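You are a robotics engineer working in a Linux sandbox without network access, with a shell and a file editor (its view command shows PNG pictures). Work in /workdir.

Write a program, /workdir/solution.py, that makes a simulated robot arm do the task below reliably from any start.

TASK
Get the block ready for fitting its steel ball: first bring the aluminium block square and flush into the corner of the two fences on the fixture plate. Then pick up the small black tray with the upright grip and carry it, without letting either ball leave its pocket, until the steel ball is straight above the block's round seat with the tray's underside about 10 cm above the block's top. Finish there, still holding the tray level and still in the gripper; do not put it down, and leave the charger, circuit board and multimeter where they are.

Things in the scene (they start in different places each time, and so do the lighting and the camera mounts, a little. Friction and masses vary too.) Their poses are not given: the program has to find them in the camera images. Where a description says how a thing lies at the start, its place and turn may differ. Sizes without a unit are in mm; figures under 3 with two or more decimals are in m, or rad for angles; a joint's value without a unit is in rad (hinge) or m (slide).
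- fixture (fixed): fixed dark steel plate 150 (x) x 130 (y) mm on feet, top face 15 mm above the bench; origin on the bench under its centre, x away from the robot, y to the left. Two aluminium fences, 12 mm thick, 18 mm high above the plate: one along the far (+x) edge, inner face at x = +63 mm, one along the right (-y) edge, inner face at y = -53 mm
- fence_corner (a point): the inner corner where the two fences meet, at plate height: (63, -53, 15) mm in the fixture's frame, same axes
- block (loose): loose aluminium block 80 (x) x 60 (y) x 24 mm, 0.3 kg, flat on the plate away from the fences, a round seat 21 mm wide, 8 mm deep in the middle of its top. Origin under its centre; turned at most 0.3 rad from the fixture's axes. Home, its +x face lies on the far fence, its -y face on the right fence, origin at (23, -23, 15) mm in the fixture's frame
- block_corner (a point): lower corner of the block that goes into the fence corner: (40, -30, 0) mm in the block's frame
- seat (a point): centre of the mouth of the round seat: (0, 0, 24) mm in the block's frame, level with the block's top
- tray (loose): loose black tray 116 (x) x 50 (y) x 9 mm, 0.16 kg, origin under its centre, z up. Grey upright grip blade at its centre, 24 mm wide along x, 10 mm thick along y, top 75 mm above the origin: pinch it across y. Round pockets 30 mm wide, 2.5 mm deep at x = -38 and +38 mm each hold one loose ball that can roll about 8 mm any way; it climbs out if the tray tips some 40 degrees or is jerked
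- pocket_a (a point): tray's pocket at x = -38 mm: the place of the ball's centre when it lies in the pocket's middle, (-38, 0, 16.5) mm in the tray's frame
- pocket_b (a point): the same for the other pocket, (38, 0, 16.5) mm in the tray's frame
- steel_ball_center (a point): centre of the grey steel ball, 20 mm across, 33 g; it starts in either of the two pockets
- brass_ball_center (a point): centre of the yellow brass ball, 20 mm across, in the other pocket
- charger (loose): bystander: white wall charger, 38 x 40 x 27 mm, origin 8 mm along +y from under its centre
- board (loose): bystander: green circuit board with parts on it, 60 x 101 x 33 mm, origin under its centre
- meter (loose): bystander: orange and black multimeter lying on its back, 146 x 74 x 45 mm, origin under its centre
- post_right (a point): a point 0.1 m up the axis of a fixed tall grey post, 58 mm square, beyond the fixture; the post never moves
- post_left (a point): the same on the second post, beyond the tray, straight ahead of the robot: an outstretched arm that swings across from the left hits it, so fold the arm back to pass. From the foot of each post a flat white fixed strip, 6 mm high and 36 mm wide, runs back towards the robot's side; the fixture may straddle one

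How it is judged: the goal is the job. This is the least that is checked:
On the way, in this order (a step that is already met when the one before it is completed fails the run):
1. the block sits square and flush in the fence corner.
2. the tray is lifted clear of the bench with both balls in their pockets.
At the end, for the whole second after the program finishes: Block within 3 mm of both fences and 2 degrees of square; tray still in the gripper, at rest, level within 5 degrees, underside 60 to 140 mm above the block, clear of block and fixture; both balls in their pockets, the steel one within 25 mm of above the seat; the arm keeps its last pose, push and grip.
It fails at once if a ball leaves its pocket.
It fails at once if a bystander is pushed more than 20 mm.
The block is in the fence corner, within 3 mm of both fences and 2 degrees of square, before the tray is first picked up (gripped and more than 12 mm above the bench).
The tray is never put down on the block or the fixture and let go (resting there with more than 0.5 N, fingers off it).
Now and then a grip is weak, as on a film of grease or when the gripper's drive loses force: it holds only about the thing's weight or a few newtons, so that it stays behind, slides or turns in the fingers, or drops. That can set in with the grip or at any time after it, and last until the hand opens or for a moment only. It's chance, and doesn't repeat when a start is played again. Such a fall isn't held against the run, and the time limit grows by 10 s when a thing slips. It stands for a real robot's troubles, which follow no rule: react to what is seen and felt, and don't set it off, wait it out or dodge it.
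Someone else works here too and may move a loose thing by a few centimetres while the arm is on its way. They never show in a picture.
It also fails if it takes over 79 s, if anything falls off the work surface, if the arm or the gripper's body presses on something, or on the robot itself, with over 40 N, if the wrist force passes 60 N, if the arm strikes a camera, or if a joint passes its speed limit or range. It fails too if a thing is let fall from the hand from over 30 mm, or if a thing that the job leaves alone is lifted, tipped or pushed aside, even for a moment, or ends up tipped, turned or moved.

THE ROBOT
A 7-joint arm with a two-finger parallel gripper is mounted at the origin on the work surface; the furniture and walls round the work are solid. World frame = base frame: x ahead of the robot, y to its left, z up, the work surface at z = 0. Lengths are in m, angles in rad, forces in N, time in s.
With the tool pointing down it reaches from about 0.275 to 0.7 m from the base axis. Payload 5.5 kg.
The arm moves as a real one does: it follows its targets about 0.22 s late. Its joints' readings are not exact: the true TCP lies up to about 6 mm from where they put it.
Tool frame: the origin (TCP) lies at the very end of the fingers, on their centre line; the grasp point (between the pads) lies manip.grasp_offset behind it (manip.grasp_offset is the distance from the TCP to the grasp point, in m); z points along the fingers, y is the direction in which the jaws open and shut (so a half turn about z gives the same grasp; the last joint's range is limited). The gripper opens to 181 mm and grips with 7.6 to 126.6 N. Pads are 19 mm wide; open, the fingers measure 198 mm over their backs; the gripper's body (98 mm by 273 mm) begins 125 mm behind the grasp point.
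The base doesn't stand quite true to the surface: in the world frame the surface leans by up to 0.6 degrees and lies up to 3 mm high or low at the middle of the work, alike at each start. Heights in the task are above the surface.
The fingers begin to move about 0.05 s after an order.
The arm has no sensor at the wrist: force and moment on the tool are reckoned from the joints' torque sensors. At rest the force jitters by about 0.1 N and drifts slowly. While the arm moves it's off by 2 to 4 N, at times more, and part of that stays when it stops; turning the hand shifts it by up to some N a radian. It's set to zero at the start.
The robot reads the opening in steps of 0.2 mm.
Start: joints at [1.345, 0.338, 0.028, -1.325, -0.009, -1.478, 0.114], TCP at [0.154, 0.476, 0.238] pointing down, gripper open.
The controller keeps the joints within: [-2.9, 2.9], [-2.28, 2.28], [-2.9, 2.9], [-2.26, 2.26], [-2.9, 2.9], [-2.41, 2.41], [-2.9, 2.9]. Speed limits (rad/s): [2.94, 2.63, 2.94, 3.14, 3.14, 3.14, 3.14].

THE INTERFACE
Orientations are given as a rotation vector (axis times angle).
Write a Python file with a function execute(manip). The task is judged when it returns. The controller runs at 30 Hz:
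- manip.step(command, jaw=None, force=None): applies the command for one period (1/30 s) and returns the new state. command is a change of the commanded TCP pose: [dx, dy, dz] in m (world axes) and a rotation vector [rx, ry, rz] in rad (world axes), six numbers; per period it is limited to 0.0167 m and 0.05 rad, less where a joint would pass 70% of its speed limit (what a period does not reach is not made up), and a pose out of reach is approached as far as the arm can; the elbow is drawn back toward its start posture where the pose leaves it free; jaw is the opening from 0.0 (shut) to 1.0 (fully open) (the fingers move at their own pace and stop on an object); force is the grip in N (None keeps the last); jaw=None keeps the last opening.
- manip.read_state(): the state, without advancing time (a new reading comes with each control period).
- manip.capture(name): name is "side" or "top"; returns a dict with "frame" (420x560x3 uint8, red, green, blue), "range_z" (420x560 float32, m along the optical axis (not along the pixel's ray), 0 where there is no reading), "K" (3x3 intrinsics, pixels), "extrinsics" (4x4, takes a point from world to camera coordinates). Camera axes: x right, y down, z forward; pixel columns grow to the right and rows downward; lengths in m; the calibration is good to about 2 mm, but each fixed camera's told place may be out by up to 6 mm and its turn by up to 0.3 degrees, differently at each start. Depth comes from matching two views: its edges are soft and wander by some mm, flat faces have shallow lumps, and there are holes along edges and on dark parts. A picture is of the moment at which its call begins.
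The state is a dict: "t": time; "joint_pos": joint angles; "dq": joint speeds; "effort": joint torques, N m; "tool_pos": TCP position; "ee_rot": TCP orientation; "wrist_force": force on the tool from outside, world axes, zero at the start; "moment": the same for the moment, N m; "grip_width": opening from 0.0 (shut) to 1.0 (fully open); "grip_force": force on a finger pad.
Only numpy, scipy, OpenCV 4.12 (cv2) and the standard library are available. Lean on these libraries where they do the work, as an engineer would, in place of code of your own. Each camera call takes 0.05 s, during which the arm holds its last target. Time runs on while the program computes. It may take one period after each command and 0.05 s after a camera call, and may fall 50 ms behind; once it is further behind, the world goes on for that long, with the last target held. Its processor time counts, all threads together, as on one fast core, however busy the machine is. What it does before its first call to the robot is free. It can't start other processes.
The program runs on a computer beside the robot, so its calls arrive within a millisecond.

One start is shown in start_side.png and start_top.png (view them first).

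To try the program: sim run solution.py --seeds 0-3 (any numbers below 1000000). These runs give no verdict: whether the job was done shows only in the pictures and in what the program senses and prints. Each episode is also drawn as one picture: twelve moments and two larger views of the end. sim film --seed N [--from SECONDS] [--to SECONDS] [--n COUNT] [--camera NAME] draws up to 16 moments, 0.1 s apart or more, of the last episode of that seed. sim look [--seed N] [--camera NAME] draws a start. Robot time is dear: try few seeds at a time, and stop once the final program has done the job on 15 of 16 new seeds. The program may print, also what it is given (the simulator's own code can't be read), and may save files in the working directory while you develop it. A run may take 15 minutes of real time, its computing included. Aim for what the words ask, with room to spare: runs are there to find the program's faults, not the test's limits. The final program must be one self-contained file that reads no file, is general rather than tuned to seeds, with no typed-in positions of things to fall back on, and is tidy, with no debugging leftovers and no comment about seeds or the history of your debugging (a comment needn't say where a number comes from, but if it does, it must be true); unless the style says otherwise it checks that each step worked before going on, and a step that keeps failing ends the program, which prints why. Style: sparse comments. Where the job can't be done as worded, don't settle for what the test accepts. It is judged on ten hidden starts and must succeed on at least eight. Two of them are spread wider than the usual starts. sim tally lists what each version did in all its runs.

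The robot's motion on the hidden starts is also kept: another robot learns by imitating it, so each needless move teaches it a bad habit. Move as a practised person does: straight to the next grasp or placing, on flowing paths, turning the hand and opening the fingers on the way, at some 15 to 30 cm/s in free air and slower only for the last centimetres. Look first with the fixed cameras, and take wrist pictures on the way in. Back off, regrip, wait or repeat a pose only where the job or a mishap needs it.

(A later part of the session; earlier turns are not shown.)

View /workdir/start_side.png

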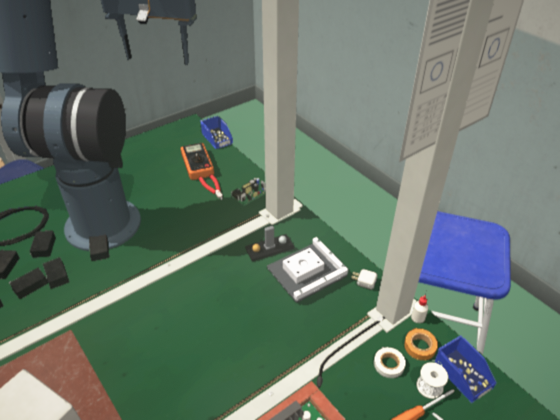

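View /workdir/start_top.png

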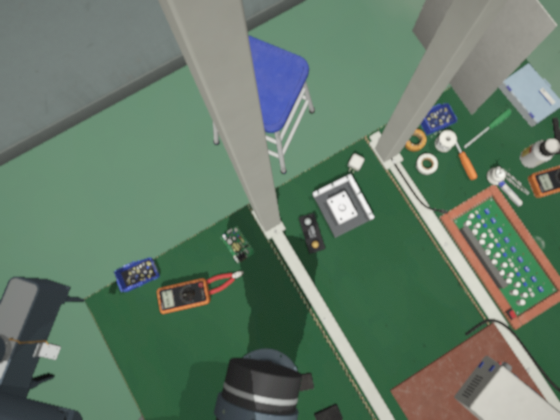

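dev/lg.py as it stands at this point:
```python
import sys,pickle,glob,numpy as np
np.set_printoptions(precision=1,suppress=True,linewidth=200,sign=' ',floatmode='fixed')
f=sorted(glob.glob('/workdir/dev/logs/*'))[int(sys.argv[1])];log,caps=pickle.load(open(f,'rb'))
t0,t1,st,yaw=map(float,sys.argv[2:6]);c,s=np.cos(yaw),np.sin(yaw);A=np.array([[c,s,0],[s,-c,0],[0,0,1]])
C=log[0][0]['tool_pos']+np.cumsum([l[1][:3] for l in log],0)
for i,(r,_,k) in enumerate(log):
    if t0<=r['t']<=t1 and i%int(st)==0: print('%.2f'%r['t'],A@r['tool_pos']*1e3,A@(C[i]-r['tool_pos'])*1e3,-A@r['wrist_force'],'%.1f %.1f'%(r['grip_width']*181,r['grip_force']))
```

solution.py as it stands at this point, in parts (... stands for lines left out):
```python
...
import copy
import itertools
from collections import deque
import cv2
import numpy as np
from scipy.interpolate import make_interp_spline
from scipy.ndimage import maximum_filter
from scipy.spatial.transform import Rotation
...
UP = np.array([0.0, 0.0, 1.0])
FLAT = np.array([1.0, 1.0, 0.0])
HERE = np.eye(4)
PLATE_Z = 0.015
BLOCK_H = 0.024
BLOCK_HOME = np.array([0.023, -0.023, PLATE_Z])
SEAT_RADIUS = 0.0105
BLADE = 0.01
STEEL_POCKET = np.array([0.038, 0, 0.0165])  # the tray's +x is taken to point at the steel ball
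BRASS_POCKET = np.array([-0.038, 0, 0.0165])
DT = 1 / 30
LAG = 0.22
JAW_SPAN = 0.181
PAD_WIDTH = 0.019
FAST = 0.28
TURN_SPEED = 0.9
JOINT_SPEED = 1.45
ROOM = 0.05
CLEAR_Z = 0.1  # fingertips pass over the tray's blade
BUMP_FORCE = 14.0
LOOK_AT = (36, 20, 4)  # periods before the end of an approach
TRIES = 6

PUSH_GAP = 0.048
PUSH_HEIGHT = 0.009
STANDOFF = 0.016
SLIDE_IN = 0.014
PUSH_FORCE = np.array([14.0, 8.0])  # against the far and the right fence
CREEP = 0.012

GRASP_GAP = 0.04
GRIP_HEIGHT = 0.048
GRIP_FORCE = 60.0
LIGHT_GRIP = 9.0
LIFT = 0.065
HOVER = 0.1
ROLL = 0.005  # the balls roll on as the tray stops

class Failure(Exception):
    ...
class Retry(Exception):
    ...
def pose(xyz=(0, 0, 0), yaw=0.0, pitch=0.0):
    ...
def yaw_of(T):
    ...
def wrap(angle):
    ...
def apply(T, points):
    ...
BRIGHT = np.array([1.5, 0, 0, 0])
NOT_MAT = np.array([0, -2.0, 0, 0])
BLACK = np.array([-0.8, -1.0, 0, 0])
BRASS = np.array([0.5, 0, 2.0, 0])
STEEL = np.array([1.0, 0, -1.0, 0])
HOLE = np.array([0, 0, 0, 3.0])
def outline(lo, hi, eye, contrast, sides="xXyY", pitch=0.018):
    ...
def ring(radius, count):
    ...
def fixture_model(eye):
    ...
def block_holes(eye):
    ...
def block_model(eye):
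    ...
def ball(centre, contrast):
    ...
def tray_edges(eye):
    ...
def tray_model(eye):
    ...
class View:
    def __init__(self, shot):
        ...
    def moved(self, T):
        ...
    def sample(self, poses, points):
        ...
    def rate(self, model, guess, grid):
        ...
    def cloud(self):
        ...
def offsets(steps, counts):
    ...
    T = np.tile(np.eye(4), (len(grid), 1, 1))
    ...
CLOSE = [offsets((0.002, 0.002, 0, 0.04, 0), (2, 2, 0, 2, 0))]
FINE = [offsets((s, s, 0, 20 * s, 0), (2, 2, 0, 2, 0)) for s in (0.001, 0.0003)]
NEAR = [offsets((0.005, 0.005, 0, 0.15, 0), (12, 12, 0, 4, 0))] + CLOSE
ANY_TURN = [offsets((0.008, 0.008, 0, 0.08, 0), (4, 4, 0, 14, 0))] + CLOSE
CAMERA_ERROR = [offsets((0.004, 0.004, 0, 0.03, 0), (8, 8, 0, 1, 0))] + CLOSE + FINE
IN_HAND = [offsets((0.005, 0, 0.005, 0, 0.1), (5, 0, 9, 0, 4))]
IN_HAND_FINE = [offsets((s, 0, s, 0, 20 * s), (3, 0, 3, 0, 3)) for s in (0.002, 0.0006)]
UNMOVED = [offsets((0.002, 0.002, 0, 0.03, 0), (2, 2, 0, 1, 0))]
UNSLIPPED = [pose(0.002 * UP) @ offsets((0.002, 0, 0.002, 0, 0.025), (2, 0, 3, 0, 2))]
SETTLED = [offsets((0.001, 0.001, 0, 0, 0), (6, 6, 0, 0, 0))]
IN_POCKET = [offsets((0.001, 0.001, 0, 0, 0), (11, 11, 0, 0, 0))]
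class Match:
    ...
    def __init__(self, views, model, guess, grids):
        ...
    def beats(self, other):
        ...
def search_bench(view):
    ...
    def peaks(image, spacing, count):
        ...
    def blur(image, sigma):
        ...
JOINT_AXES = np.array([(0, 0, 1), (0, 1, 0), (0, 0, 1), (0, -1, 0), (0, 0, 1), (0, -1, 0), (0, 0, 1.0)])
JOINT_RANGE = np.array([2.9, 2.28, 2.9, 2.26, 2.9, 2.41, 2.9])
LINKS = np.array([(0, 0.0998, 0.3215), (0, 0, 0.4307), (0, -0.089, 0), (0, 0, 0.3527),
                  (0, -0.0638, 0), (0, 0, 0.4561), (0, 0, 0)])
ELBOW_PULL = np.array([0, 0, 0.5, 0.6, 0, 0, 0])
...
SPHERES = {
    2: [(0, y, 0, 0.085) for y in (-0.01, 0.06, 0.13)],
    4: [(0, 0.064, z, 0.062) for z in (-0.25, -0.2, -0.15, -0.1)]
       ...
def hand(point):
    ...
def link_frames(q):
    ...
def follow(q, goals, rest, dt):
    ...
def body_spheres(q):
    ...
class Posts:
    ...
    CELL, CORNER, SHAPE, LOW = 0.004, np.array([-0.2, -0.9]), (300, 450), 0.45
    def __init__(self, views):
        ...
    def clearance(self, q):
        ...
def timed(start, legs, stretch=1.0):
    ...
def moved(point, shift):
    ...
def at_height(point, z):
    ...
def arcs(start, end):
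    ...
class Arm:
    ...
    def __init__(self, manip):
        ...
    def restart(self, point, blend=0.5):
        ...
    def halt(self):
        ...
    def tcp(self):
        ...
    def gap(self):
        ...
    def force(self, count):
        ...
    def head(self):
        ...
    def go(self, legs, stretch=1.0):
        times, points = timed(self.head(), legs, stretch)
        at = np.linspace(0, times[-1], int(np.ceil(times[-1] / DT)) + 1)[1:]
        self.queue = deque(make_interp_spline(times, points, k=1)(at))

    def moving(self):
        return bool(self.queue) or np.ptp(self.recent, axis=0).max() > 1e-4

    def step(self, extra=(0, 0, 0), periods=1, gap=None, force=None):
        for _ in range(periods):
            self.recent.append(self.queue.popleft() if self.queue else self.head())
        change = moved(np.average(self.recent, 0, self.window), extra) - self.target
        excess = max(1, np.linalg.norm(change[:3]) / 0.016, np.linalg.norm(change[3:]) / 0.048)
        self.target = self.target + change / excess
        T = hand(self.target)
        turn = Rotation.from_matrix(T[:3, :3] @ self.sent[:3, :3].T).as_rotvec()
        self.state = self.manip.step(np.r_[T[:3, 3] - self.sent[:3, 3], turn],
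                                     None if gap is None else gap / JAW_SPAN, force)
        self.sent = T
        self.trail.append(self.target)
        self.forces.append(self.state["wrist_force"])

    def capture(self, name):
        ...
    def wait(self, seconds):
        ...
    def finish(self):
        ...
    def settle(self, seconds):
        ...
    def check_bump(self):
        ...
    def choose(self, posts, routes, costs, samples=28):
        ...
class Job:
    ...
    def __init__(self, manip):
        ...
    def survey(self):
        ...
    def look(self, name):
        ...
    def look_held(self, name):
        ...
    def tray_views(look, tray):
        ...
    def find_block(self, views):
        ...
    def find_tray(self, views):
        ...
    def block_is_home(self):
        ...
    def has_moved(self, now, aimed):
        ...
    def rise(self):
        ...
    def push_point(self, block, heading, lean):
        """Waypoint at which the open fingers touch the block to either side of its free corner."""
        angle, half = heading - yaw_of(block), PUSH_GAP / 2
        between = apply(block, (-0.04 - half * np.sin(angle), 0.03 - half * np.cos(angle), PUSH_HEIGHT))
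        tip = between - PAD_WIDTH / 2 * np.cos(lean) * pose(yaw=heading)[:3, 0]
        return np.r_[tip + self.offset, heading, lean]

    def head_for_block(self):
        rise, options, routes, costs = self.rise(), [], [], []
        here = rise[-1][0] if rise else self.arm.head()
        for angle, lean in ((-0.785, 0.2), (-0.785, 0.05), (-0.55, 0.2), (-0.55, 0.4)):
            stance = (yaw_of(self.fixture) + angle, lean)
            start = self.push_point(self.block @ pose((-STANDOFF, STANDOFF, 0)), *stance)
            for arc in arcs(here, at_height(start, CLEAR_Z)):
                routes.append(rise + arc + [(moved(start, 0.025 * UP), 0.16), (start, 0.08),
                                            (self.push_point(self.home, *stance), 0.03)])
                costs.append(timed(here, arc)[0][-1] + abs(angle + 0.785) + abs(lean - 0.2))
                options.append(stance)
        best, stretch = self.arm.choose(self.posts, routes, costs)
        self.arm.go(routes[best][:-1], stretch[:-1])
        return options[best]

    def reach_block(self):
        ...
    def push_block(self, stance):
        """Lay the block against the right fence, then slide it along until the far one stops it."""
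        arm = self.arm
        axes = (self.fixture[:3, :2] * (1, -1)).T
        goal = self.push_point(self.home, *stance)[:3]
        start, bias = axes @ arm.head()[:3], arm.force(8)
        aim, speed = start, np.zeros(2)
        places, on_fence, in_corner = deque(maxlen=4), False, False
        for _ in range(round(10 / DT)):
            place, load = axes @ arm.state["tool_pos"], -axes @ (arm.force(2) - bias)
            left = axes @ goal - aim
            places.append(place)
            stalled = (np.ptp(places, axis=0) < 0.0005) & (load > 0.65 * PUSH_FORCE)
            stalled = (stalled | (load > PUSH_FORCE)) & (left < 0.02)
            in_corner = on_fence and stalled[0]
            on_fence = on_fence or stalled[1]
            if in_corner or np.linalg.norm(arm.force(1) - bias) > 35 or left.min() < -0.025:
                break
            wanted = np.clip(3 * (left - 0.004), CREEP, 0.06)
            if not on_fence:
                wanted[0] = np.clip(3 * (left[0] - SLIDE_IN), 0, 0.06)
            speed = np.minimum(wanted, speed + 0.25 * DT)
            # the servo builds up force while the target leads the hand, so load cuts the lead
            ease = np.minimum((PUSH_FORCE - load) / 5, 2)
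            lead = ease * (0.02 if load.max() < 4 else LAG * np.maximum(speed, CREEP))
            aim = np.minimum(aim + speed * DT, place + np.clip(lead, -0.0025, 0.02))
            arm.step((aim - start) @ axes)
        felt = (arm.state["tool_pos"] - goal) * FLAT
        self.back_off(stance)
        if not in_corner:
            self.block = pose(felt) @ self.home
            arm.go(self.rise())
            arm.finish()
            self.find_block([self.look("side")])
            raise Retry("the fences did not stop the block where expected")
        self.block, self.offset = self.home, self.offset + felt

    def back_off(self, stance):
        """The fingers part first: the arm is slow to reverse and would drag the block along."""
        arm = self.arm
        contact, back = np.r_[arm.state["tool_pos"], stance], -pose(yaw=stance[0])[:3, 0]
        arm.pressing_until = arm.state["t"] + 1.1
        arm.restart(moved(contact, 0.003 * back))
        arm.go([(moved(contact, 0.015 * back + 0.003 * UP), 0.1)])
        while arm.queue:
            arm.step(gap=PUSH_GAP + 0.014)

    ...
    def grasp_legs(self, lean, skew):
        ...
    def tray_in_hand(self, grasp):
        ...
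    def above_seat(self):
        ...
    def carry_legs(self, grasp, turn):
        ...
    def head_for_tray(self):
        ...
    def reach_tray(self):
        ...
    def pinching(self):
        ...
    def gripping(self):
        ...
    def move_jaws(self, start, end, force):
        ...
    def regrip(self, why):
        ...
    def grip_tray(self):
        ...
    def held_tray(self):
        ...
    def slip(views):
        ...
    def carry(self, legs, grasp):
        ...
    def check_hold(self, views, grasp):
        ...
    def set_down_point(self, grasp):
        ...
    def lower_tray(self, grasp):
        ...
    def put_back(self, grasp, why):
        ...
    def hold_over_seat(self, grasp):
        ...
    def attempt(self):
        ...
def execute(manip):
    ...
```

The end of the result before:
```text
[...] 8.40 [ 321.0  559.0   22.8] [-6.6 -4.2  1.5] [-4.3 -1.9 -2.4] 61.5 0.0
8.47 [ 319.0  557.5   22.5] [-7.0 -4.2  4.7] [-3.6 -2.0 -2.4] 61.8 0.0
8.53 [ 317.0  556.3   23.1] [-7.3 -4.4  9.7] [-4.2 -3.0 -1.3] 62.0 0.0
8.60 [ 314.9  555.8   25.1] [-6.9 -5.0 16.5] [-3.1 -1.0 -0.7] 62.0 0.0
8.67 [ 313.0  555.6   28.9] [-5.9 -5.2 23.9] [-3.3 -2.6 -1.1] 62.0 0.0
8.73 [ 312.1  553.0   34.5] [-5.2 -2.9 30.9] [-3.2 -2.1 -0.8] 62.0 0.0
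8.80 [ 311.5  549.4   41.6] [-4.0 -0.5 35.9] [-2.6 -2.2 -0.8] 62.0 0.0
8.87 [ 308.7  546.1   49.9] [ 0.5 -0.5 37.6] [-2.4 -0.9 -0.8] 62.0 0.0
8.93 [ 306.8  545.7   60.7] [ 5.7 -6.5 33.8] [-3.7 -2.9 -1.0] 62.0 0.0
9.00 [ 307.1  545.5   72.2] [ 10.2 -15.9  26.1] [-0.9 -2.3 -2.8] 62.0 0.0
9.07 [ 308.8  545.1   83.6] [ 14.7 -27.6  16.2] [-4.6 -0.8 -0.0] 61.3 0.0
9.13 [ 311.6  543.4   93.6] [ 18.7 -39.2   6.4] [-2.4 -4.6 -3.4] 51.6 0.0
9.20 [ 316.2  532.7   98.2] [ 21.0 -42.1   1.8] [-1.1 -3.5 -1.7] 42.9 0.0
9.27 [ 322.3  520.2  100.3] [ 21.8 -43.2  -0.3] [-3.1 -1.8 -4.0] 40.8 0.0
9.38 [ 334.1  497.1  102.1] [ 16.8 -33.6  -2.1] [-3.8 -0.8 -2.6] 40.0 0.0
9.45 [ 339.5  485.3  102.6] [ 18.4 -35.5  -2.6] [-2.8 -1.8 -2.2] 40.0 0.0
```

```bash
cd /workdir/dev; cat > t9.py <<'E'
import sys,pickle,glob,numpy as np,cv2
import sol
from sol import *
f=sorted(glob.glob('/workdir/dev/logs/*'))[int(sys.argv[1])];log,caps=pickle.load(open(f,'rb'))
def V(c):
    c=dict(c); c['range_z']=c['range_z'].astype(np.float32); return c
class M:
    grasp_offset=0.0; i=0
    def read_state(s): return log[0][0]
    def capture(s,n):
        s.i+=1; return V(caps[s.i-1][2])
j=Job(M()); ims=[]
for n,s,c in caps[2:]:
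    if n!='side': continue
    v=View(V(c)).moved(j.shifts[n])
    r=Match([v],block_model,j.home,NEAR); h=Match([v],block_model,j.home,CLOSE); fh=Match([v],block_holes,h.pose,FINE)
    d=np.linalg.inv(j.home)@fh.pose
    print('%.2f'%s['t'],'near %.2f seen %.2f home %.2f %.2f fine %.2f'%(r.quality,r.seen,h.quality,h.seen,fh.quality),(d[:2,3]*1e3).round(1),np.degrees(yaw_of(d)).round(1))
    p=c['K']@apply(np.linalg.inv(v.to_world),j.home[:3,3]); u,w=p[:2]/p[2]
    im=cv2.resize(cv2.getRectSubPix(c['frame'][...,::-1].copy(),(96,96),(round(u)+.5,round(w)+.5)),None,fx=4,fy=4,interpolation=cv2.INTER_CUBIC);cv2.putText(im,'%.2f'%s['t'],(5,15),0,.5,(0,255,255));ims.append(im)
ims=ims[2:10]
cv2.imwrite('a.png',np.vstack([np.hstack(ims[k:k+4]) for k in (0,4)]))
E
python3 t9.py -3
```

View /workdir/dev/a.png

```text
0.32 B q 0.50 0.66 seen 2.00 moved 15.2 [-34.7  32.7] 3.9
0.32 T q 0.46 0.38 seen 2.00 gain -0.00 [ 0.  -1.7] -1.5
shifts [0.00256569 0.00111517] [ 0.50908949 -0.38313383] [ 0.53302819 -0.1194764 ]
2.95 near 0.68 seen 1.00 home 0.10 1.00 fine 0.18 [ 5.9 -6.7] -5.3
3.53 near 0.67 seen 1.00 home 0.10 1.00 fine 0.18 [ 5.9 -6.7] -5.3
4.15 near 0.66 seen 1.00 home 0.10 1.00 fine 0.18 [ 5.5 -6.7] -5.3
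9.30 near 0.35 seen 1.00 home 0.55 1.00 fine 0.92 [-1.  2.] 3.4
9.88 near 0.34 seen 1.00 home 0.54 1.00 fine 0.91 [-1.  2.] 3.4
10.50 near 0.35 seen 1.00 home 0.55 1.00 fine 0.92 [-1.  2.] 3.4
11.08 near 0.35 seen 1.00 home 0.55 1.00 fine 0.92 [-1.  2.] 3.4
11.73 near 0.35 seen 1.00 home 0.55 1.00 fine 0.92 [-1.  2.] 3.4
12.35 near 0.35 seen 1.00 home 0.55 1.00 fine 0.92 [-1.  2.] 3.4
12.80 near 0.35 seen 1.00 home 0.55 1.00 fine 0.92 [-1.  2.] 3.4
13.25 near 0.35 seen 1.00 home 0.55 1.00 fine 0.92 [-1.  2.] 3.4
13.70 near 0.35 seen 1.00 home 0.55 1.00 fine 0.89 [-1.   2.3] 3.1
14.15 near 0.40 seen 1.00 home 0.56 1.00 fine 0.90 [-1.  2.] 3.4
14.60 near 0.35 seen 1.00 home 0.56 0.80 fine 0.91 [-1.3  2.1] 3.8
15.02 near 0.35 seen 1.00 home 0.57 0.73 fine 0.91 [-1.3  2.4] 3.8
```

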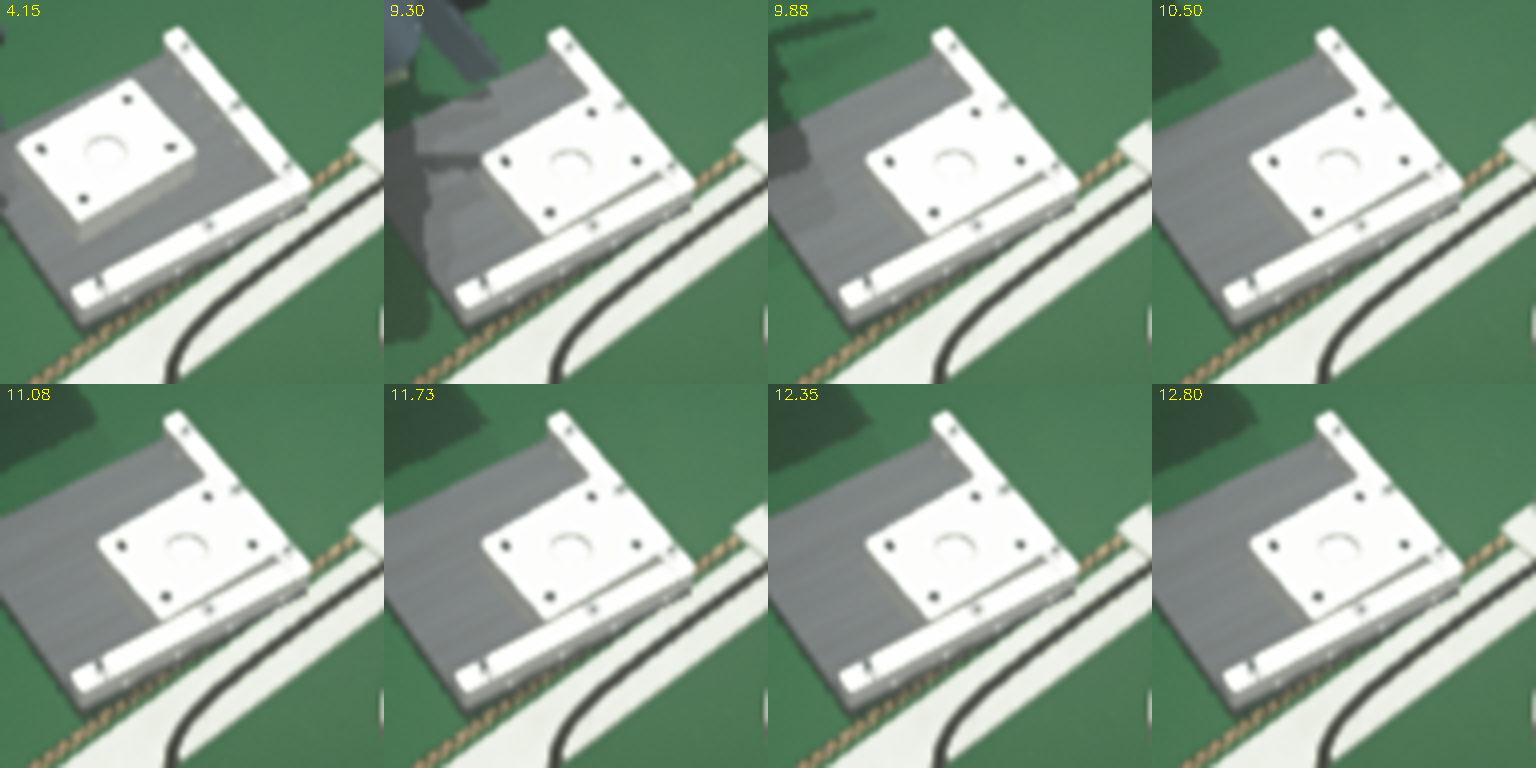

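```bash
cd /workdir; sim film --seed 201 --from 5.0 --to 9.0 --n 9 --camera side; sim film --seed 201 --from 5.0 --to 9.0 --n 9 --camera top; python3 -c "import mujoco" ; python3 -c "import numba"; which gcc cc g++
```

```text
picture: /workdir/pics/part_1_201.png
picture: /workdir/pics/part_2_201.png
Traceback (most recent call last):
  File "<string>", line 1, in <module>
    import numba
ModuleNotFoundError: No module named 'numba'
which: no gcc in (/usr/local/sbin:/usr/local/bin:/usr/sbin:/usr/bin:/sbin:/bin)
which: no cc in (/usr/local/sbin:/usr/local/bin:/usr/sbin:/usr/bin:/sbin:/bin)
which: no g++ in (/usr/local/sbin:/usr/local/bin:/usr/sbin:/usr/bin:/sbin:/bin)
```

View /workdir/pics/part_1_201.png

```bash
cd /workdir; python3 -c "import mujoco; print(mujoco.__version__)"
```

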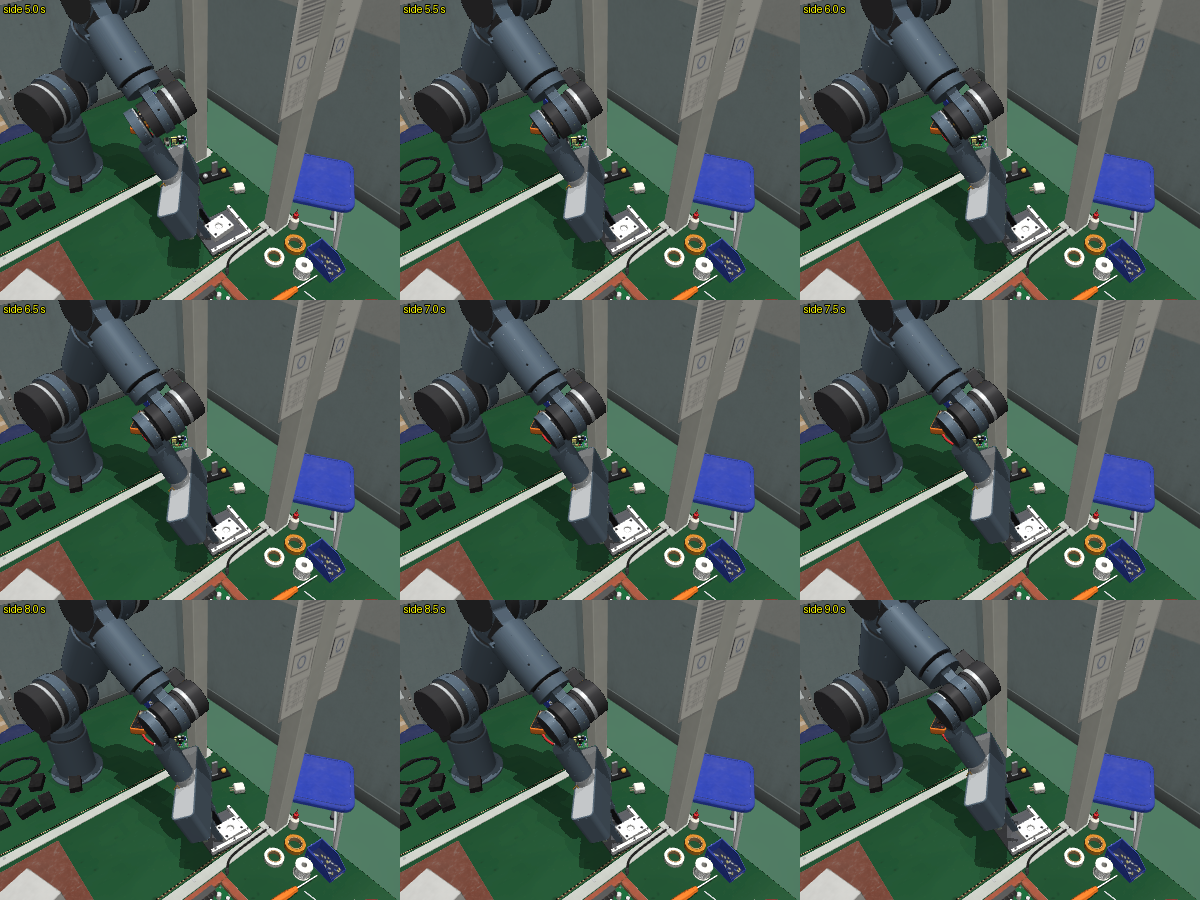

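```text
3.10.0
```

```bash
cd /workdir/dev; nproc; cat > toy.py <<'E'
"""My own toy model of the push: block, two fences, two fingers on a springy hand."""
import sys,io,contextlib,itertools,importlib,numpy as np,mujoco
from collections import deque
from scipy.spatial.transform import Rotation as R
from multiprocessing import Pool
sol=importlib.import_module(sys.argv[1])
def xml(mp,mu,cone): return f'''<mujoco><option timestep="0.002" cone="elliptic" impratio="10" integrator="implicitfast"/>
<default><geom friction="{mu} 0.005 0.0001" solref="0.005 1"/></default><worldbody>
<geom type="box" size=".075 .065 .0075" pos="0 0 .0075"/><geom type="box" size=".006 .065 .009" pos=".069 0 .024"/><geom type="box" size=".069 .006 .009" pos="-.006 -.059 .024"/>
<body name="b"><freejoint/><geom type="box" size=".04 .03 .012" pos="0 0 .012" mass=".3"/></body>
<body gravcomp="1"><joint name="x" type="slide" axis="1 0 0" damping="500"/><joint name="y" type="slide" axis="0 1 0" damping="500"/><joint name="z" type="slide" axis="0 0 1" damping="500"/>
<joint name="h" axis="0 0 1" damping="2"/><joint name="l" axis="0 -1 0" damping="2"/><inertial pos="0 0 0" mass="5" diaginertia=".02 .02 .02"/>
<body gravcomp="1"><joint name="f1" type="slide" axis="0 1 0" damping="200"/><geom type="box" size=".0095 .00425 .03" pos="0 .00425 .03" mass=".3" friction="{mp} .005 .0001"/></body>
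<body gravcomp="1"><joint name="f2" type="slide" axis="0 -1 0" damping="200"/><geom type="box" size=".0095 .00425 .03" pos="0 -.00425 .03" mass=".3" friction="{mp} .005 .0001"/></body>
</body></worldbody><actuator><position joint="x" kp="7000"/><position joint="y" kp="7000"/><position joint="z" kp="7000"/><position joint="h" kp="60"/><position joint="l" kp="60"/>
<position joint="f1" kp="30000"/><position joint="f2" kp="30000"/></actuator></mujoco>'''
class Manip:
    def __init__(s,mp,mu,block,start,err):
        s.m=mujoco.MjModel.from_xml_string(xml(mp,mu,0)); s.d=mujoco.MjData(s.m); s.err=err
        s.d.qpos[:3]=block[:3,3]; y=sol.yaw_of(block); s.d.qpos[3:7]=[np.cos(y/2),0,0,np.sin(y/2)]
        s.cmd=sol.hand(start); s.gap=s.want=sol.PUSH_GAP
        s.u=np.r_[start[:3]+err,start[3:],s.gap/2,s.gap/2]; s.d.qpos[7:]=s.u; s.d.ctrl[:]=s.u; s.q=deque([s.u[:5].copy()]*2); s.peak=0; s.f=np.zeros(3)
    def read_state(s):
        q=s.d.qpos[7:]
        return dict(t=s.d.time,joint_pos=np.zeros(7),dq=np.zeros(7),tool_pos=q[:3]-s.err,ee_rot=R.from_matrix(sol.hand(q[:5])[:3,:3]).as_rotvec(),wrist_force=s.f.copy(),grip_width=(q[5]+q[6])/.181,grip_force=0)
    def step(s,c,jaw=None,force=None):
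        s.cmd[:3,3]+=c[:3]; s.cmd[:3,:3]=R.from_rotvec(c[3:]).as_matrix()@s.cmd[:3,:3]
        M=s.cmd[:3,:3]*(1,-1,-1)
        s.q.append(np.r_[s.cmd[:3,3]+s.err,np.arctan2(-M[0,1],M[1,1]),np.arcsin(M[2,0])]); g=s.q.popleft()
        if jaw is not None: s.want=jaw*.181
        f=0
        for _ in range(17):
            s.u[:5]+=(g-s.u[:5])*.002/.08; s.gap+=np.clip(s.want-s.gap,-.0002,.0002); s.u[5:]=s.gap/2
            s.d.ctrl[:]=s.u; mujoco.mj_step(s.m,s.d); f=f+s.d.qfrc_constraint[6:9]/17
        s.f=f; s.peak=max(s.peak,np.linalg.norm(f)); return s.read_state()
def trial(a):
    stance,mp,mu,seed=a; r=np.random.default_rng(seed)
    j=sol.Job.__new__(sol.Job); j.fixture=np.eye(4); j.home=sol.pose(sol.BLOCK_HOME); j.offset=np.zeros(3)
    yaw=r.uniform(-.3,.3); j.block=sol.pose(sol.BLOCK_HOME+[-r.uniform(.018,.04),r.uniform(.018,.04),0],yaw)
    err=np.r_[np.clip(r.normal(0,.004,2),-.009,.009),r.uniform(-.003,.003)]
    start=j.push_start(*stance) if hasattr(j,'push_start') else j.push_point(j.block@sol.pose((-sol.STANDOFF,sol.STANDOFF,0)),*stance)
    m=Manip(mp,mu,j.block,start,err); j.arm=sol.Arm(m); j.arm.target=start; j.arm.restart(start); j.arm.wait(.2); j.look=lambda n:None; j.find_block=lambda v:None
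    ok=True
    with contextlib.redirect_stdout(io.StringIO()):
        try: j.push_block(stance)
        except sol.Retry: ok=False
    t=m.d.time
    j.arm.go(j.rise()); j.arm.finish()
    p=m.d.qpos[:3]-sol.BLOCK_HOME; y=np.degrees(2*np.arctan2(m.d.qpos[6],m.d.qpos[3]))
    return ok,np.abs(p[:2]).max()*1e3,y,t,m.peak,np.degrees(yaw),*err[:2]*1e3
if __name__=='__main__':
    np.set_printoptions(precision=1,suppress=True,linewidth=200)
    with Pool() as P:
        for stance in eval(sys.argv[2]):
            for mp,mu in ((.7,.2),(1.0,.2),(1.0,.4),(1.4,.2),(1.4,.5)):
                o=np.array(P.map(trial,[(stance,mp,mu,k) for k in range(24)]))
                bad=(o[:,1]>1.5)|(abs(o[:,2])>1)|(o[:,0]==0)
                print(stance,mp,mu,'bad',bad.sum(),'retry',(o[:,0]==0).sum(),'skew',o[bad,2][:8],'t %.1f peak %.0f'%(o[:,3].mean(),o[:,4].max()))
E
time python3 toy.py sol "[(-.785,.2),(-.55,.4),(-1.0,.2)]"
```

```text
4
(-0.785, 0.2) 0.7 0.2 bad 0 retry 0 skew [] t 3.8 peak 18
(-0.785, 0.2) 1.0 0.2 bad 1 retry 0 skew [7.] t 3.7 peak 18
(-0.785, 0.2) 1.0 0.4 bad 2 retry 0 skew [2.1 8.5] t 3.7 peak 19
(-0.785, 0.2) 1.4 0.2 bad 3 retry 0 skew [5.5 6.5 9.1] t 3.7 peak 18
(-0.785, 0.2) 1.4 0.5 bad 8 retry 0 skew [ -10.6    3.6    3.6    2.3   -4.2    6.2 -187.3    9.4] t 3.5 peak 20
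(-0.55, 0.4) 0.7 0.2 bad 7 retry 0 skew [ 6.6  4.5  1.4  8.5  1.4  1.9 10.1] t 3.6 peak 18
(-0.55, 0.4) 1.0 0.2 bad 14 retry 0 skew [ 1.3  2.7  6.2 11.4  2.7  9.2  7.4  5.3] t 3.6 peak 20
(-0.55, 0.4) 1.0 0.4 bad 11 retry 0 skew [18.8  8.6  1.3  9.2 10.4  5.2  7.5 20.1] t 3.4 peak 21
(-0.55, 0.4) 1.4 0.2 bad 13 retry 0 skew [ 2.2  4.8 11.8  1.5  9.4  5.5  5.7 10.5] t 3.6 peak 17
(-0.55, 0.4) 1.4 0.5 bad 10 retry 0 skew [15.3 10.3  9.  17.6  3.9  7.9 14.7 10.5] t 3.4 peak 23
(-1.0, 0.2) 0.7 0.2 bad 0 retry 0 skew [] t 3.9 peak 18
(-1.0, 0.2) 1.0 0.2 bad 0 retry 0 skew [] t 3.8 peak 18
(-1.0, 0.2) 1.0 0.4 bad 3 retry 0 skew [-11.9  -6.3   2.7] t 3.7 peak 18
(-1.0, 0.2) 1.4 0.2 bad 0 retry 0 skew [] t 3.8 peak 19
(-1.0, 0.2) 1.4 0.5 bad 8 retry 0 skew [ -8.7 -15.4  -3.2 -10.8  -9.6   3.9   6.7  -2.3] t 3.6 peak 32

real	0m18.563s
user	1m0.979s
sys	0m0.184s
```

```bash
cd /workdir/dev; cat fake.py; ls
```

```text
import sys,pickle,time;sys.path.insert(0,'..')
from solution import *
import solution
np.set_printoptions(precision=3,suppress=True,linewidth=220)
S=pickle.load(open('set.pkl','rb'));st=pickle.load(open(sorted(__import__('glob').glob('cap_*'))[0],'rb'))['state']
P=Posts([View(S[2][n]) for n in('top','side')])
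class M:
    grasp_offset=.0115
    def __init__(s,seed):
        s.seed=seed;s.s=dict(st);s.T=pose(st['tool_pos']);s.T[:3,:3]=Rotation.from_rotvec(st['ee_rot']).as_matrix();s.Q=[]
    def read_state(s):return s.s
    def capture(s,n):return S[s.seed][n]
    def step(s,c,*a,**k):
        s.T=s.T.copy();s.T[:3,3]+=c[:3];s.T[:3,:3]=Rotation.from_rotvec(c[3:]).as_matrix()@s.T[:3,:3]
        q=follow(s.s['joint_pos'][None],s.T[None],st['joint_pos'],DT)[0];s.Q.append(q)
        s.s=dict(s.s,t=s.s['t']+DT,joint_pos=q,tool_pos=s.T[:3,3],ee_rot=Rotation.from_matrix(s.T[:3,:3]).as_rotvec());return s.s
if __name__=='__main__':
  solution.print=lambda *a:None
  for seed in sorted(S):
    m=M(seed);t=time.time();j=Job(m);j.posts=P;a=j.arm;out=[]
    def rep():
        Q=np.array(m.Q);m.Q=[];out.append('T %.1f cl %3.0f v %.2f lim %.2f q6 %.2f'%(len(Q)*DT,P.clearance(Q).min()*1e3,(abs(np.diff(Q,axis=0))/DT/[2.94,2.63,2.94,3.14,3.14,3.14,3.14]).max(),(JOINT_RANGE-abs(Q)).min(),Q[:,5].max()))
    try:
        g=j.reach_block();a.go([(j.push_point(j.home,*g),.03)]);a.finish();rep()
        L=j.head_for_tray();a.finish();rep();lean=a.target[4]
        a.go(L);a.finish();rep()
        print(seed,' | '.join(out),'push %.2f %.2f lean %.2f turn %.2f'%(g[0]-yaw_of(j.fixture),g[1],lean,L[1][0][3]-L[0][0][3]))
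    except Failure as e: print(seed,out,e)
a.png
b.png
cal.py
cap.py
cap_1799216227183.pkl
cap_1799216227255.pkl
cap_1799216227388.pkl
cap_1799216227472.pkl
ed.py
ex.pkl
ex.py
f.txt
fake.py
injA.py
injB.py
injC.py
k.py
k2.py
k3.py
lg.py
logs
looks
mk.sh
p.py
p1.py
p2.py
p3.py
replay.py
res.pkl
run.py
runA.py
runB.py
runC.py
set.pkl
sh.py
sol.py
t1.py
t2.py
t3.py
t4.py
t5.py
t6.py
t7.py
t8.py
t9.py
toy.py
v.py
v2.py
v3.py
v4.py
wrap.py
yaw.py
```

```bash
cd /workdir/dev; cat > t10.py <<'E'
from fake import *
solution.print=lambda *a:None
from multiprocessing import Pool
ST=[(a,l) for a in (-1.0,-.9,-.785,-.68,-.55) for l in (.05,.2,.4,.55)]
def f(seed):
    m=M(seed);j=Job(m);j.posts=P;a=j.arm
    j.reach_block();a.finish();q0=m.s['joint_pos'][None];o=[]
    for ang,l in ST:
        q=q0;T=hand(j.push_point(j.home,yaw_of(j.fixture)+ang,l))[None]
        for _ in range(5): q=follow(q,T,st['joint_pos'],0)
        o.append(P.clearance(q)[0]*1e3)
    d=np.linalg.inv(j.home)@j.block
    return np.r_[o,d[:2,3]*1e3,np.degrees(yaw_of(d))]
o=np.array(Pool(4).map(f,sorted(S)))
for s,c in zip(ST,o.T): print(s,np.percentile(c,[0,2,10,25,50]).round(0))
print(np.percentile(o[:,-3:],[0,5,50,95,100],axis=0))
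E
time python3 t10.py; python3 fake.py | awk '{print $(NF-5),$(NF-4)}' | sort | uniq -c
```

```text
(-1.0, 0.05) [-17. -16.  -4.  14.  34.]
(-1.0, 0.2) [-11.  -0.  14.  35.  57.]
(-1.0, 0.4) [-22.  -0.  26.  56.  84.]
(-1.0, 0.55) [-22.  15.  42.  75. 102.]
(-0.9, 0.05) [-16. -13.  -0.  17.  34.]
(-0.9, 0.2) [-4.  8. 18. 41. 57.]
(-0.9, 0.4) [-22.  24.  43.  67.  91.]
(-0.9, 0.55) [-11.  37.  56.  86. 112.]
(-0.785, 0.05) [-12. -10.   2.  19.  35.]
(-0.785, 0.2) [ 8. 11. 26. 47. 61.]
(-0.785, 0.4) [ 1. 47. 53. 77. 99.]
(-0.785, 0.55) [ 19.  53.  79. 103. 122.]
(-0.68, 0.05) [-10.  -9.   7.  22.  39.]
(-0.68, 0.2) [12. 15. 32. 50. 66.]
(-0.68, 0.4) [ 25.  50.  67.  85. 104.]
(-0.68, 0.55) [ 41.  63.  89. 110. 132.]
(-0.55, 0.05) [-6. -4.  7. 26. 40.]
(-0.55, 0.2) [16. 19. 36. 54. 68.]
(-0.55, 0.4) [ 55.  57.  75.  91. 107.]
(-0.55, 0.55) [ 59.  79. 100. 120. 139.]
[[-47.12   19.885 -17.533]
 [-44.743  20.759 -15.63 ]
 [-34.178  28.347   0.   ]
 [-23.111  36.996  16.043]
 [-19.998  37.806  17.533]]
      4 -0.55 0.20
     11 -0.55 0.40
     89 -0.79 0.20

real	0m46.440s
user	2m57.165s
sys	0m3.883s
```

```bash
cd /workdir/dev; sed -i 's/\[-r.uniform(.018,.04),r.uniform(.018,.04),0\]/[-r.uniform(.02,.047),r.uniform(.02,.038),0]/; s/((.7,.2),(1.0,.2),(1.0,.4),(1.4,.2),(1.4,.5))/((.7,.2),(1.0,.2),(1.0,.35),(1.4,.2),(1.4,.35),(1.2,.5))/; s/range(24)/range(40)/' toy.py
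python3 - <<'E'
s=open('sol.py').read()
def sub(a,b):
    global s
    assert s.count(a)==1,a; s=s.replace(a,b)
sub("CREEP = 0.012\n","CREEP = 0.012\nimport os\nTURN,WIDEN,WHEN,PUSH_GAP,MARG=eval(os.environ['V'])\n")
sub("    def head_for_block(self):","""    def push_start(self, heading, lean):
        skew = TURN * yaw_of(np.linalg.inv(self.home) @ self.block) + MARG
        return self.push_point(self.block @ pose((-STANDOFF, STANDOFF, 0)), heading + skew, lean)

    def head_for_block(self):""")
sub("""        aim, speed = start, np.zeros(2)
""","""        aim, speed = start, np.zeros(2)
        skew = arm.head()[3] - stance[0]
        touch = (axes @ goal - start)[1] - STANDOFF
        prog = 0; wide = 0
""")
sub("""            arm.step((aim - start) @ axes)
""","""            prog = max(prog, np.clip((touch - left[1]) / max(touch - 0.005, 0.004), 0, 1))
            if WHEN == 0: wide = prog
            elif WHEN == 1: wide = min(1, wide + DT / 1.0) if on_fence else 0
            elif WHEN == 2: wide = min(1, wide + DT / 0.5) if on_fence or left[1] < 0.008 else 0
            arm.step(np.r_[(aim - start) @ axes, -skew * prog, 0], gap=PUSH_GAP + WIDEN * wide)
""")
sub("""    def step(self, extra=(0, 0, 0), periods=1""","""    def step(self, extra=0, periods=1""")
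sub("moved(np.average(self.recent, 0, self.window), extra) - self.target","np.average(self.recent, 0, self.window) + extra - self.target")
sub("PUSH_GAP + 0.014","PUSH_GAP + WIDEN + 0.014")
open('solv.py','w').write(s)
E
for V in "0,0,0,.048,0" "1,0,0,.048,0" "1,0,0,.048,.08" "0,.008,1,.048,0" "0,.008,0,.048,0" "0,0,0,.056,0" "1,0,0,.056,0" "1,.005,1,.048,0"; do echo V=$V; V=$V python3 toy.py solv "[(-.785,.3)]"; done
```

```text
V=0,0,0,.048,0
(-0.785, 0.3) 0.7 0.2 bad 0 retry 0 skew [] t 3.8 peak 18
(-0.785, 0.3) 1.0 0.2 bad 2 retry 0 skew [2.3 5.4] t 3.7 peak 18
(-0.785, 0.3) 1.0 0.35 bad 3 retry 0 skew [2.3 7.4 4.6] t 3.7 peak 18
(-0.785, 0.3) 1.4 0.2 bad 6 retry 0 skew [5.1 4.7 8.9 9.1 8.4 5.9] t 3.6 peak 18
(-0.785, 0.3) 1.4 0.35 bad 6 retry 0 skew [1.9 3.2 8.6 9.3 6.9 4.6] t 3.7 peak 20
(-0.785, 0.3) 1.2 0.5 bad 7 retry 0 skew [-8.3  1.8  5.   7.2  9.3  9.1  4.5] t 3.7 peak 20
V=1,0,0,.048,0
(-0.785, 0.3) 0.7 0.2 bad 0 retry 0 skew [] t 3.8 peak 17
(-0.785, 0.3) 1.0 0.2 bad 1 retry 0 skew [4.7] t 3.7 peak 18
(-0.785, 0.3) 1.0 0.35 bad 2 retry 0 skew [2.1 6.5] t 3.7 peak 20
(-0.785, 0.3) 1.4 0.2 bad 2 retry 0 skew [7.3 8.7] t 3.7 peak 18
(-0.785, 0.3) 1.4 0.35 bad 2 retry 0 skew [6.5 8.1] t 3.7 peak 19
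(-0.785, 0.3) 1.2 0.5 bad 3 retry 0 skew [ 6.2 12.6  8.9] t 3.7 peak 18
V=1,0,0,.048,.08
(-0.785, 0.3) 0.7 0.2 bad 0 retry 0 skew [] t 3.8 peak 17
(-0.785, 0.3) 1.0 0.2 bad 0 retry 0 skew [] t 3.7 peak 18
(-0.785, 0.3) 1.0 0.35 bad 1 retry 0 skew [1.6] t 3.7 peak 18
(-0.785, 0.3) 1.4 0.2 bad 1 retry 0 skew [5.5] t 3.7 peak 18
(-0.785, 0.3) 1.4 0.35 bad 2 retry 0 skew [4.1 6.1] t 3.7 peak 18
(-0.785, 0.3) 1.2 0.5 bad 2 retry 0 skew [3.1 4.2] t 3.8 peak 29
V=0,.008,1,.048,0
(-0.785, 0.3) 0.7 0.2 bad 0 retry 0 skew [] t 4.0 peak 17
(-0.785, 0.3) 1.0 0.2 bad 0 retry 0 skew [] t 3.9 peak 17
(-0.785, 0.3) 1.0 0.35 bad 1 retry 0 skew [2.5] t 3.9 peak 18
(-0.785, 0.3) 1.4 0.2 bad 1 retry 0 skew [2.2] t 3.9 peak 17
(-0.785, 0.3) 1.4 0.35 bad 1 retry 0 skew [4.5] t 3.9 peak 18
(-0.785, 0.3) 1.2 0.5 bad 3 retry 0 skew [-3.5  4.   2.9] t 3.9 peak 18
V=0,.008,0,.048,0
(-0.785, 0.3) 0.7 0.2 bad 0 retry 0 skew [] t 4.3 peak 17
(-0.785, 0.3) 1.0 0.2 bad 0 retry 0 skew [] t 4.2 peak 18
(-0.785, 0.3) 1.0 0.35 bad 0 retry 0 skew [] t 4.2 peak 18
(-0.785, 0.3) 1.4 0.2 bad 5 retry 0 skew [1.6 7.  1.1 5.  4.1] t 4.2 peak 18
(-0.785, 0.3) 1.4 0.35 bad 2 retry 0 skew [3.2 3.4] t 4.2 peak 18
(-0.785, 0.3) 1.2 0.5 bad 12 retry 0 skew [ -5.6 -10.   -2.6  -4.7   3.6   1.9  -1.9   3.8] t 4.0 peak 19
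V=0,0,0,.056,0
(-0.785, 0.3) 0.7 0.2 bad 0 retry 0 skew [] t 3.9 peak 18
(-0.785, 0.3) 1.0 0.2 bad 2 retry 0 skew [2.5 3.8] t 3.7 peak 18
(-0.785, 0.3) 1.0 0.35 bad 2 retry 0 skew [2.5 5.3] t 3.7 peak 18
(-0.785, 0.3) 1.4 0.2 bad 9 retry 0 skew [7.1 3.8 1.  4.6 8.4 8.3 5.8 2.3] t 3.7 peak 18
(-0.785, 0.3) 1.4 0.35 bad 5 retry 0 skew [2.6 7.3 9.1 6.1 4. ] t 3.7 peak 18
(-0.785, 0.3) 1.2 0.5 bad 15 retry 0 skew [-6.5 -8.3  2.   3.8 -5.2  7.1  7.7 -1.7] t 3.6 peak 23
V=1,0,0,.056,0
(-0.785, 0.3) 0.7 0.2 bad 0 retry 0 skew [] t 3.8 peak 17
(-0.785, 0.3) 1.0 0.2 bad 1 retry 0 skew [4.8] t 3.7 peak 18
(-0.785, 0.3) 1.0 0.35 bad 2 retry 0 skew [1.8 5.4] t 3.7 peak 19
(-0.785, 0.3) 1.4 0.2 bad 5 retry 0 skew [2.7 5.9 6.4 2.9 3.4] t 3.7 peak 17
(-0.785, 0.3) 1.4 0.35 bad 3 retry 0 skew [3.  5.5 6.9] t 3.7 peak 20
(-0.785, 0.3) 1.2 0.5 bad 7 retry 0 skew [-2.1 -1.7  2.2  5.1 -8.4  5.2 -2.2] t 3.6 peak 21
V=1,.005,1,.048,0
(-0.785, 0.3) 0.7 0.2 bad 0 retry 0 skew [] t 3.9 peak 18
(-0.785, 0.3) 1.0 0.2 bad 0 retry 0 skew [] t 3.8 peak 18
(-0.785, 0.3) 1.0 0.35 bad 1 retry 0 skew [3.] t 3.8 peak 18
(-0.785, 0.3) 1.4 0.2 bad 0 retry 0 skew [] t 3.8 peak 18
(-0.785, 0.3) 1.4 0.35 bad 2 retry 0 skew [1.8 1.9] t 3.8 peak 18
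(-0.785, 0.3) 1.2 0.5 bad 2 retry 0 skew [2.5 4.9] t 3.8 peak 18
```

```bash
cd /workdir/dev; python3 - <<'E'
s=open('toy.py').read()
i=s.index("if __name__")
s=s[:i]+'''if __name__=='__main__':
    np.set_printoptions(precision=1,suppress=True,linewidth=200)
    F=((1.0,.2),(1.0,.35),(1.4,.25),(1.2,.5))
    with Pool() as P:
        for stance in eval(sys.argv[2]):
            o=np.array(P.map(trial,[(stance,mp,mu,k+100*i) for i,(mp,mu) in enumerate(F) for k in range(40)]))
            bad=(o[:,1]>1.5)|(abs(o[:,2])>1)|(o[:,0]==0)
            print(__import__('os').environ.get('V'),stance,'bad',bad.reshape(4,-1).sum(1),'retry',(o[:,0]==0).sum(),'skew',o[bad,2][:10],'t %.1f peak %.0f'%(o[:,3].mean(),o[:,4].max()),flush=True)
            if len(sys.argv)>3: print(o[bad])
'''
open('toy.py','w').write(s)
s=open('solv.py').read()
s=s.replace("PUSH_GAP,MARG=","PUSH_GAP,MARG,BIAS=").replace("return self.push_point(self.block @ pose((-STANDOFF, STANDOFF, 0)), heading + skew, lean)","return self.push_point(self.block @ pose((-STANDOFF - BIAS, STANDOFF, 0)), heading + skew, lean)")
open('solv.py','w').write(s)
E
V=1,0,0,.048,0,0 python3 toy.py solv "[(-.785,.3)]" v
for V in "0,0,0,.048,0,0" "1,0,0,.048,0,0" "1,0,0,.048,0,.006" "0,.008,1,.048,0,0" "0,.012,1,.044,0,0" "1,.008,1,.048,0,0" "1,.008,1,.042,0,0" "1,0,0,.042,0.1,0" "1,.008,1,.042,0,.005" "0,.012,2,.044,0,0"; do V=$V python3 toy.py solv "[(-.785,.3),(-.9,.3)]"; done
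```

```text
1,0,0,.048,0,0 (-0.785, 0.3) bad [1 1 2 1] retry 0 skew [4.7 9.8 2.5 2.9 4. ] t 3.6 peak 19
[[ 1.   3.2  4.7  2.9 16.9 -0.3  6.3  5.3]
 [ 1.   6.4  9.8  2.  19.4 16.6  9.   2. ]
 [ 1.   1.7  2.5  2.7 16.5 -0.   6.6  0.6]
 [ 1.   2.   2.9  2.5 17.7 11.3  8.6 -1.2]
 [ 1.   2.8  4.   3.1 16.7  9.8  3.5  6.8]]
0,0,0,.048,0,0 (-0.785, 0.3) bad [2 2 3 8] retry 0 skew [ 2.3  5.4 14.8  5.6  7.2  5.9 10.1 -7.4  3.3 11.5] t 3.5 peak 19
0,0,0,.048,0,0 (-0.9, 0.3) bad [ 0  1  1 12] retry 0 skew [ 39.    7.3  -6.5  -1.9 -11.3  10.8  11.5  -1.9  -2.7  -8.7] t 3.6 peak 21
1,0,0,.048,0,0 (-0.785, 0.3) bad [1 1 2 1] retry 0 skew [4.7 9.8 2.5 2.9 4. ] t 3.6 peak 19
1,0,0,.048,0,0 (-0.9, 0.3) bad [0 1 0 4] retry 0 skew [ 5.3 -5.1 -6.4 -4.5 -2.8] t 3.6 peak 20
1,0,0,.048,0,.006 (-0.785, 0.3) bad [0 1 0 1] retry 0 skew [ 6.6 -5.6] t 3.6 peak 20
1,0,0,.048,0,.006 (-0.9, 0.3) bad [ 0  0  0 10] retry 0 skew [-5.6 -2.5 -8.6 -2.1 -5.7 -7.1 -9.9 -2.6 -1.6 -2.1] t 3.6 peak 21
0,.008,1,.048,0,0 (-0.785, 0.3) bad [0 1 2 4] retry 0 skew [14.8  4.4  8.8 -4.2  3.9  5.1 -2.6] t 3.8 peak 19
0,.008,1,.048,0,0 (-0.9, 0.3) bad [ 0  1  1 12] retry 0 skew [13.7  7.4 -1.7 -5.  -6.8 -1.5  3.3 -2.4 -2.2 -1.9] t 3.8 peak 22
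0,.012,1,.044,0,0 (-0.785, 0.3) bad [0 1 2 3] retry 0 skew [15.7  3.6 10.3 -2.9  1.5  5.1] t 3.9 peak 21
0,.012,1,.044,0,0 (-0.9, 0.3) bad [0 1 1 7] retry 0 skew [14.5  8.  -5.2 -2.3 -1.6 -5.7  1.3 -4.5 -3.2] t 3.9 peak 20
1,.008,1,.048,0,0 (-0.785, 0.3) bad [0 1 0 1] retry 0 skew [ 9.2 -4.5] t 3.8 peak 19
1,.008,1,.048,0,0 (-0.9, 0.3) bad [0 1 0 8] retry 0 skew [ 4.  -4.5 -6.3 -1.9 -1.2 -2.3 -3.9 -4.9 -2.4] t 3.8 peak 18
1,.008,1,.042,0,0 (-0.785, 0.3) bad [0 1 0 2] retry 0 skew [ 9.3  1.1 17. ] t 3.7 peak 19
1,.008,1,.042,0,0 (-0.9, 0.3) bad [0 1 0 1] retry 0 skew [ 7.4 -4. ] t 3.8 peak 18
1,0,0,.042,0.1,0 (-0.785, 0.3) bad [0 1 0 4] retry 1 skew [11.8  3.4 14.5  1.9 14.4] t 3.5 peak 35
1,0,0,.042,0.1,0 (-0.9, 0.3) bad [0 1 0 3] retry 0 skew [12.7 -9.  -0.   1.9] t 3.6 peak 25
1,.008,1,.042,0,.005 (-0.785, 0.3) bad [0 1 0 2] retry 1 skew [ 8.1 -7.6 14.3] t 3.8 peak 49
1,.008,1,.042,0,.005 (-0.9, 0.3) bad [0 1 0 3] retry 0 skew [ 5.8 -4.3 -1.6 -5.7] t 3.8 peak 22
0,.012,2,.044,0,0 (-0.785, 0.3) bad [0 1 0 5] retry 0 skew [ 8.2 -9.2  2.3  1.4 -6.6  1.9] t 4.3 peak 23
0,.012,2,.044,0,0 (-0.9, 0.3) bad [ 0  0  0 17] retry 0 skew [ -5.6  -3.9 -12.4  -2.   -2.7  -1.1  -1.   -5.7  -4.9  -2.8] t 4.3 peak 20
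```

```bash
cd /workdir/dev; sed -i 's/F=((1.0,.2),(1.0,.35),(1.4,.25),(1.2,.5))/F=((1.0,.15),(1.0,.3),(1.5,.22),(1.2,.4))/; s/for k in range(40)/for k in range(80)/; s/k+100\*i/k+100*i+1000/' toy.py
for V in "1,0,0,.048,0,.006" "1,0,0,.048,0,.01" "1,0,0,.048,0.06,.006" "1,0.006,1,.048,0,.006" "1,0,0,.048,0.06,.01" "0,0,0,.048,0,.01" "0,0.008,1,.048,0,.008"; do V=$V python3 toy.py solv "[(-.785,.3),(-.84,.3)]"; done
```

```text
1,0,0,.048,0,.006 (-0.785, 0.3) bad [0 1 0 2] retry 0 skew [5.  2.  1.6] t 3.6 peak 18
1,0,0,.048,0,.006 (-0.84, 0.3) bad [0 1 0 1] retry 0 skew [3.2 2.1] t 3.6 peak 20
1,0,0,.048,0,.01 (-0.785, 0.3) bad [0 0 0 1] retry 0 skew [1.9] t 3.6 peak 26
1,0,0,.048,0,.01 (-0.84, 0.3) bad [0 0 0 0] retry 0 skew [] t 3.6 peak 19
1,0,0,.048,0.06,.006 (-0.785, 0.3) bad [0 1 0 0] retry 0 skew [2.4] t 3.6 peak 20
1,0,0,.048,0.06,.006 (-0.84, 0.3) bad [0 0 0 0] retry 0 skew [] t 3.6 peak 19
1,0.006,1,.048,0,.006 (-0.785, 0.3) bad [0 0 0 0] retry 0 skew [] t 3.8 peak 19
1,0.006,1,.048,0,.006 (-0.84, 0.3) bad [0 0 0 0] retry 0 skew [] t 3.8 peak 19
1,0,0,.048,0.06,.01 (-0.785, 0.3) bad [0 0 0 1] retry 1 skew [15.4] t 3.6 peak 44
1,0,0,.048,0.06,.01 (-0.84, 0.3) bad [0 0 0 0] retry 0 skew [] t 3.6 peak 25
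0,0,0,.048,0,.01 (-0.785, 0.3) bad [0 0 0 1] retry 0 skew [3.] t 3.6 peak 19
0,0,0,.048,0,.01 (-0.84, 0.3) bad [0 0 0 1] retry 0 skew [1.6] t 3.6 peak 20
0,0.008,1,.048,0,.008 (-0.785, 0.3) bad [0 0 0 0] retry 0 skew [] t 3.8 peak 19
0,0.008,1,.048,0,.008 (-0.84, 0.3) bad [0 0 0 0] retry 0 skew [] t 3.8 peak 19
```

```bash
cd /workdir/dev; python3 - <<'E'
s=open('toy.py').read()
s=s.replace("np.degrees(yaw),*err[:2]*1e3","np.degrees(yaw),*err[:2]*1e3,*(j.offset+err)[:2]*1e3")
s=s.replace("o[:,4].max()),flush","o[:,4].max()),'felt err',np.percentile(o[:,-2],[1,10,50,99]),flush")
open('toy.py','w').write(s)
s=open('solv.py').read()
s=s.replace("PUSH_GAP,MARG,BIAS=","PUSH_GAP,MARG,BIAS,PUSH_FORCE[0]=")
open('solv.py','w').write(s)
E
for V in "0,0,0,.048,0,0,14" "1,0,0,.048,0,.006,14" "1,0,0,.048,0.06,.006,14" "0,0,0,.048,0,.01,14" "1,0,0,.048,0.05,.006,18" "1,0,0,.048,0.1,.003,18" "0,0,0,.048,0,.01,18"; do V=$V python3 toy.py solv "[(-.82,.3)]"; done
```

```text
0,0,0,.048,0,0,14 (-0.82, 0.3) bad [0 6 3 5] retry 0 skew [4.3 6.7 8.5 1.7 4.9 6.2 2.6 5.1 6.6 2.7] t 3.6 peak 19 felt err [-3.7  0.1  0.3  0.6]
1,0,0,.048,0,.006,14 (-0.82, 0.3) bad [0 1 0 2] retry 0 skew [3.4 1.4 1.9] t 3.6 peak 19 felt err [-8.7  0.   0.3  0.6]
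1,0,0,.048,0.06,.006,14 (-0.82, 0.3) bad [0 0 0 0] retry 0 skew [] t 3.6 peak 20 felt err [-9.8 -0.2  0.3  0.6]
0,0,0,.048,0,.01,14 (-0.82, 0.3) bad [0 0 0 0] retry 0 skew [] t 3.6 peak 19 felt err [-8.1  0.   0.3  0.6]
1,0,0,.048,0.05,.006,18 (-0.82, 0.3) bad [0 0 0 0] retry 0 skew [] t 3.6 peak 20 felt err [-8.8  0.1  0.4  0.7]
1,0,0,.048,0.1,.003,18 (-0.82, 0.3) bad [0 0 0 0] retry 0 skew [] t 3.6 peak 20 felt err [-8.3  0.1  0.4  0.7]
0,0,0,.048,0,.01,18 (-0.82, 0.3) bad [0 0 0 0] retry 0 skew [] t 3.7 peak 20 felt err [-7.4  0.1  0.4  0.7]
```

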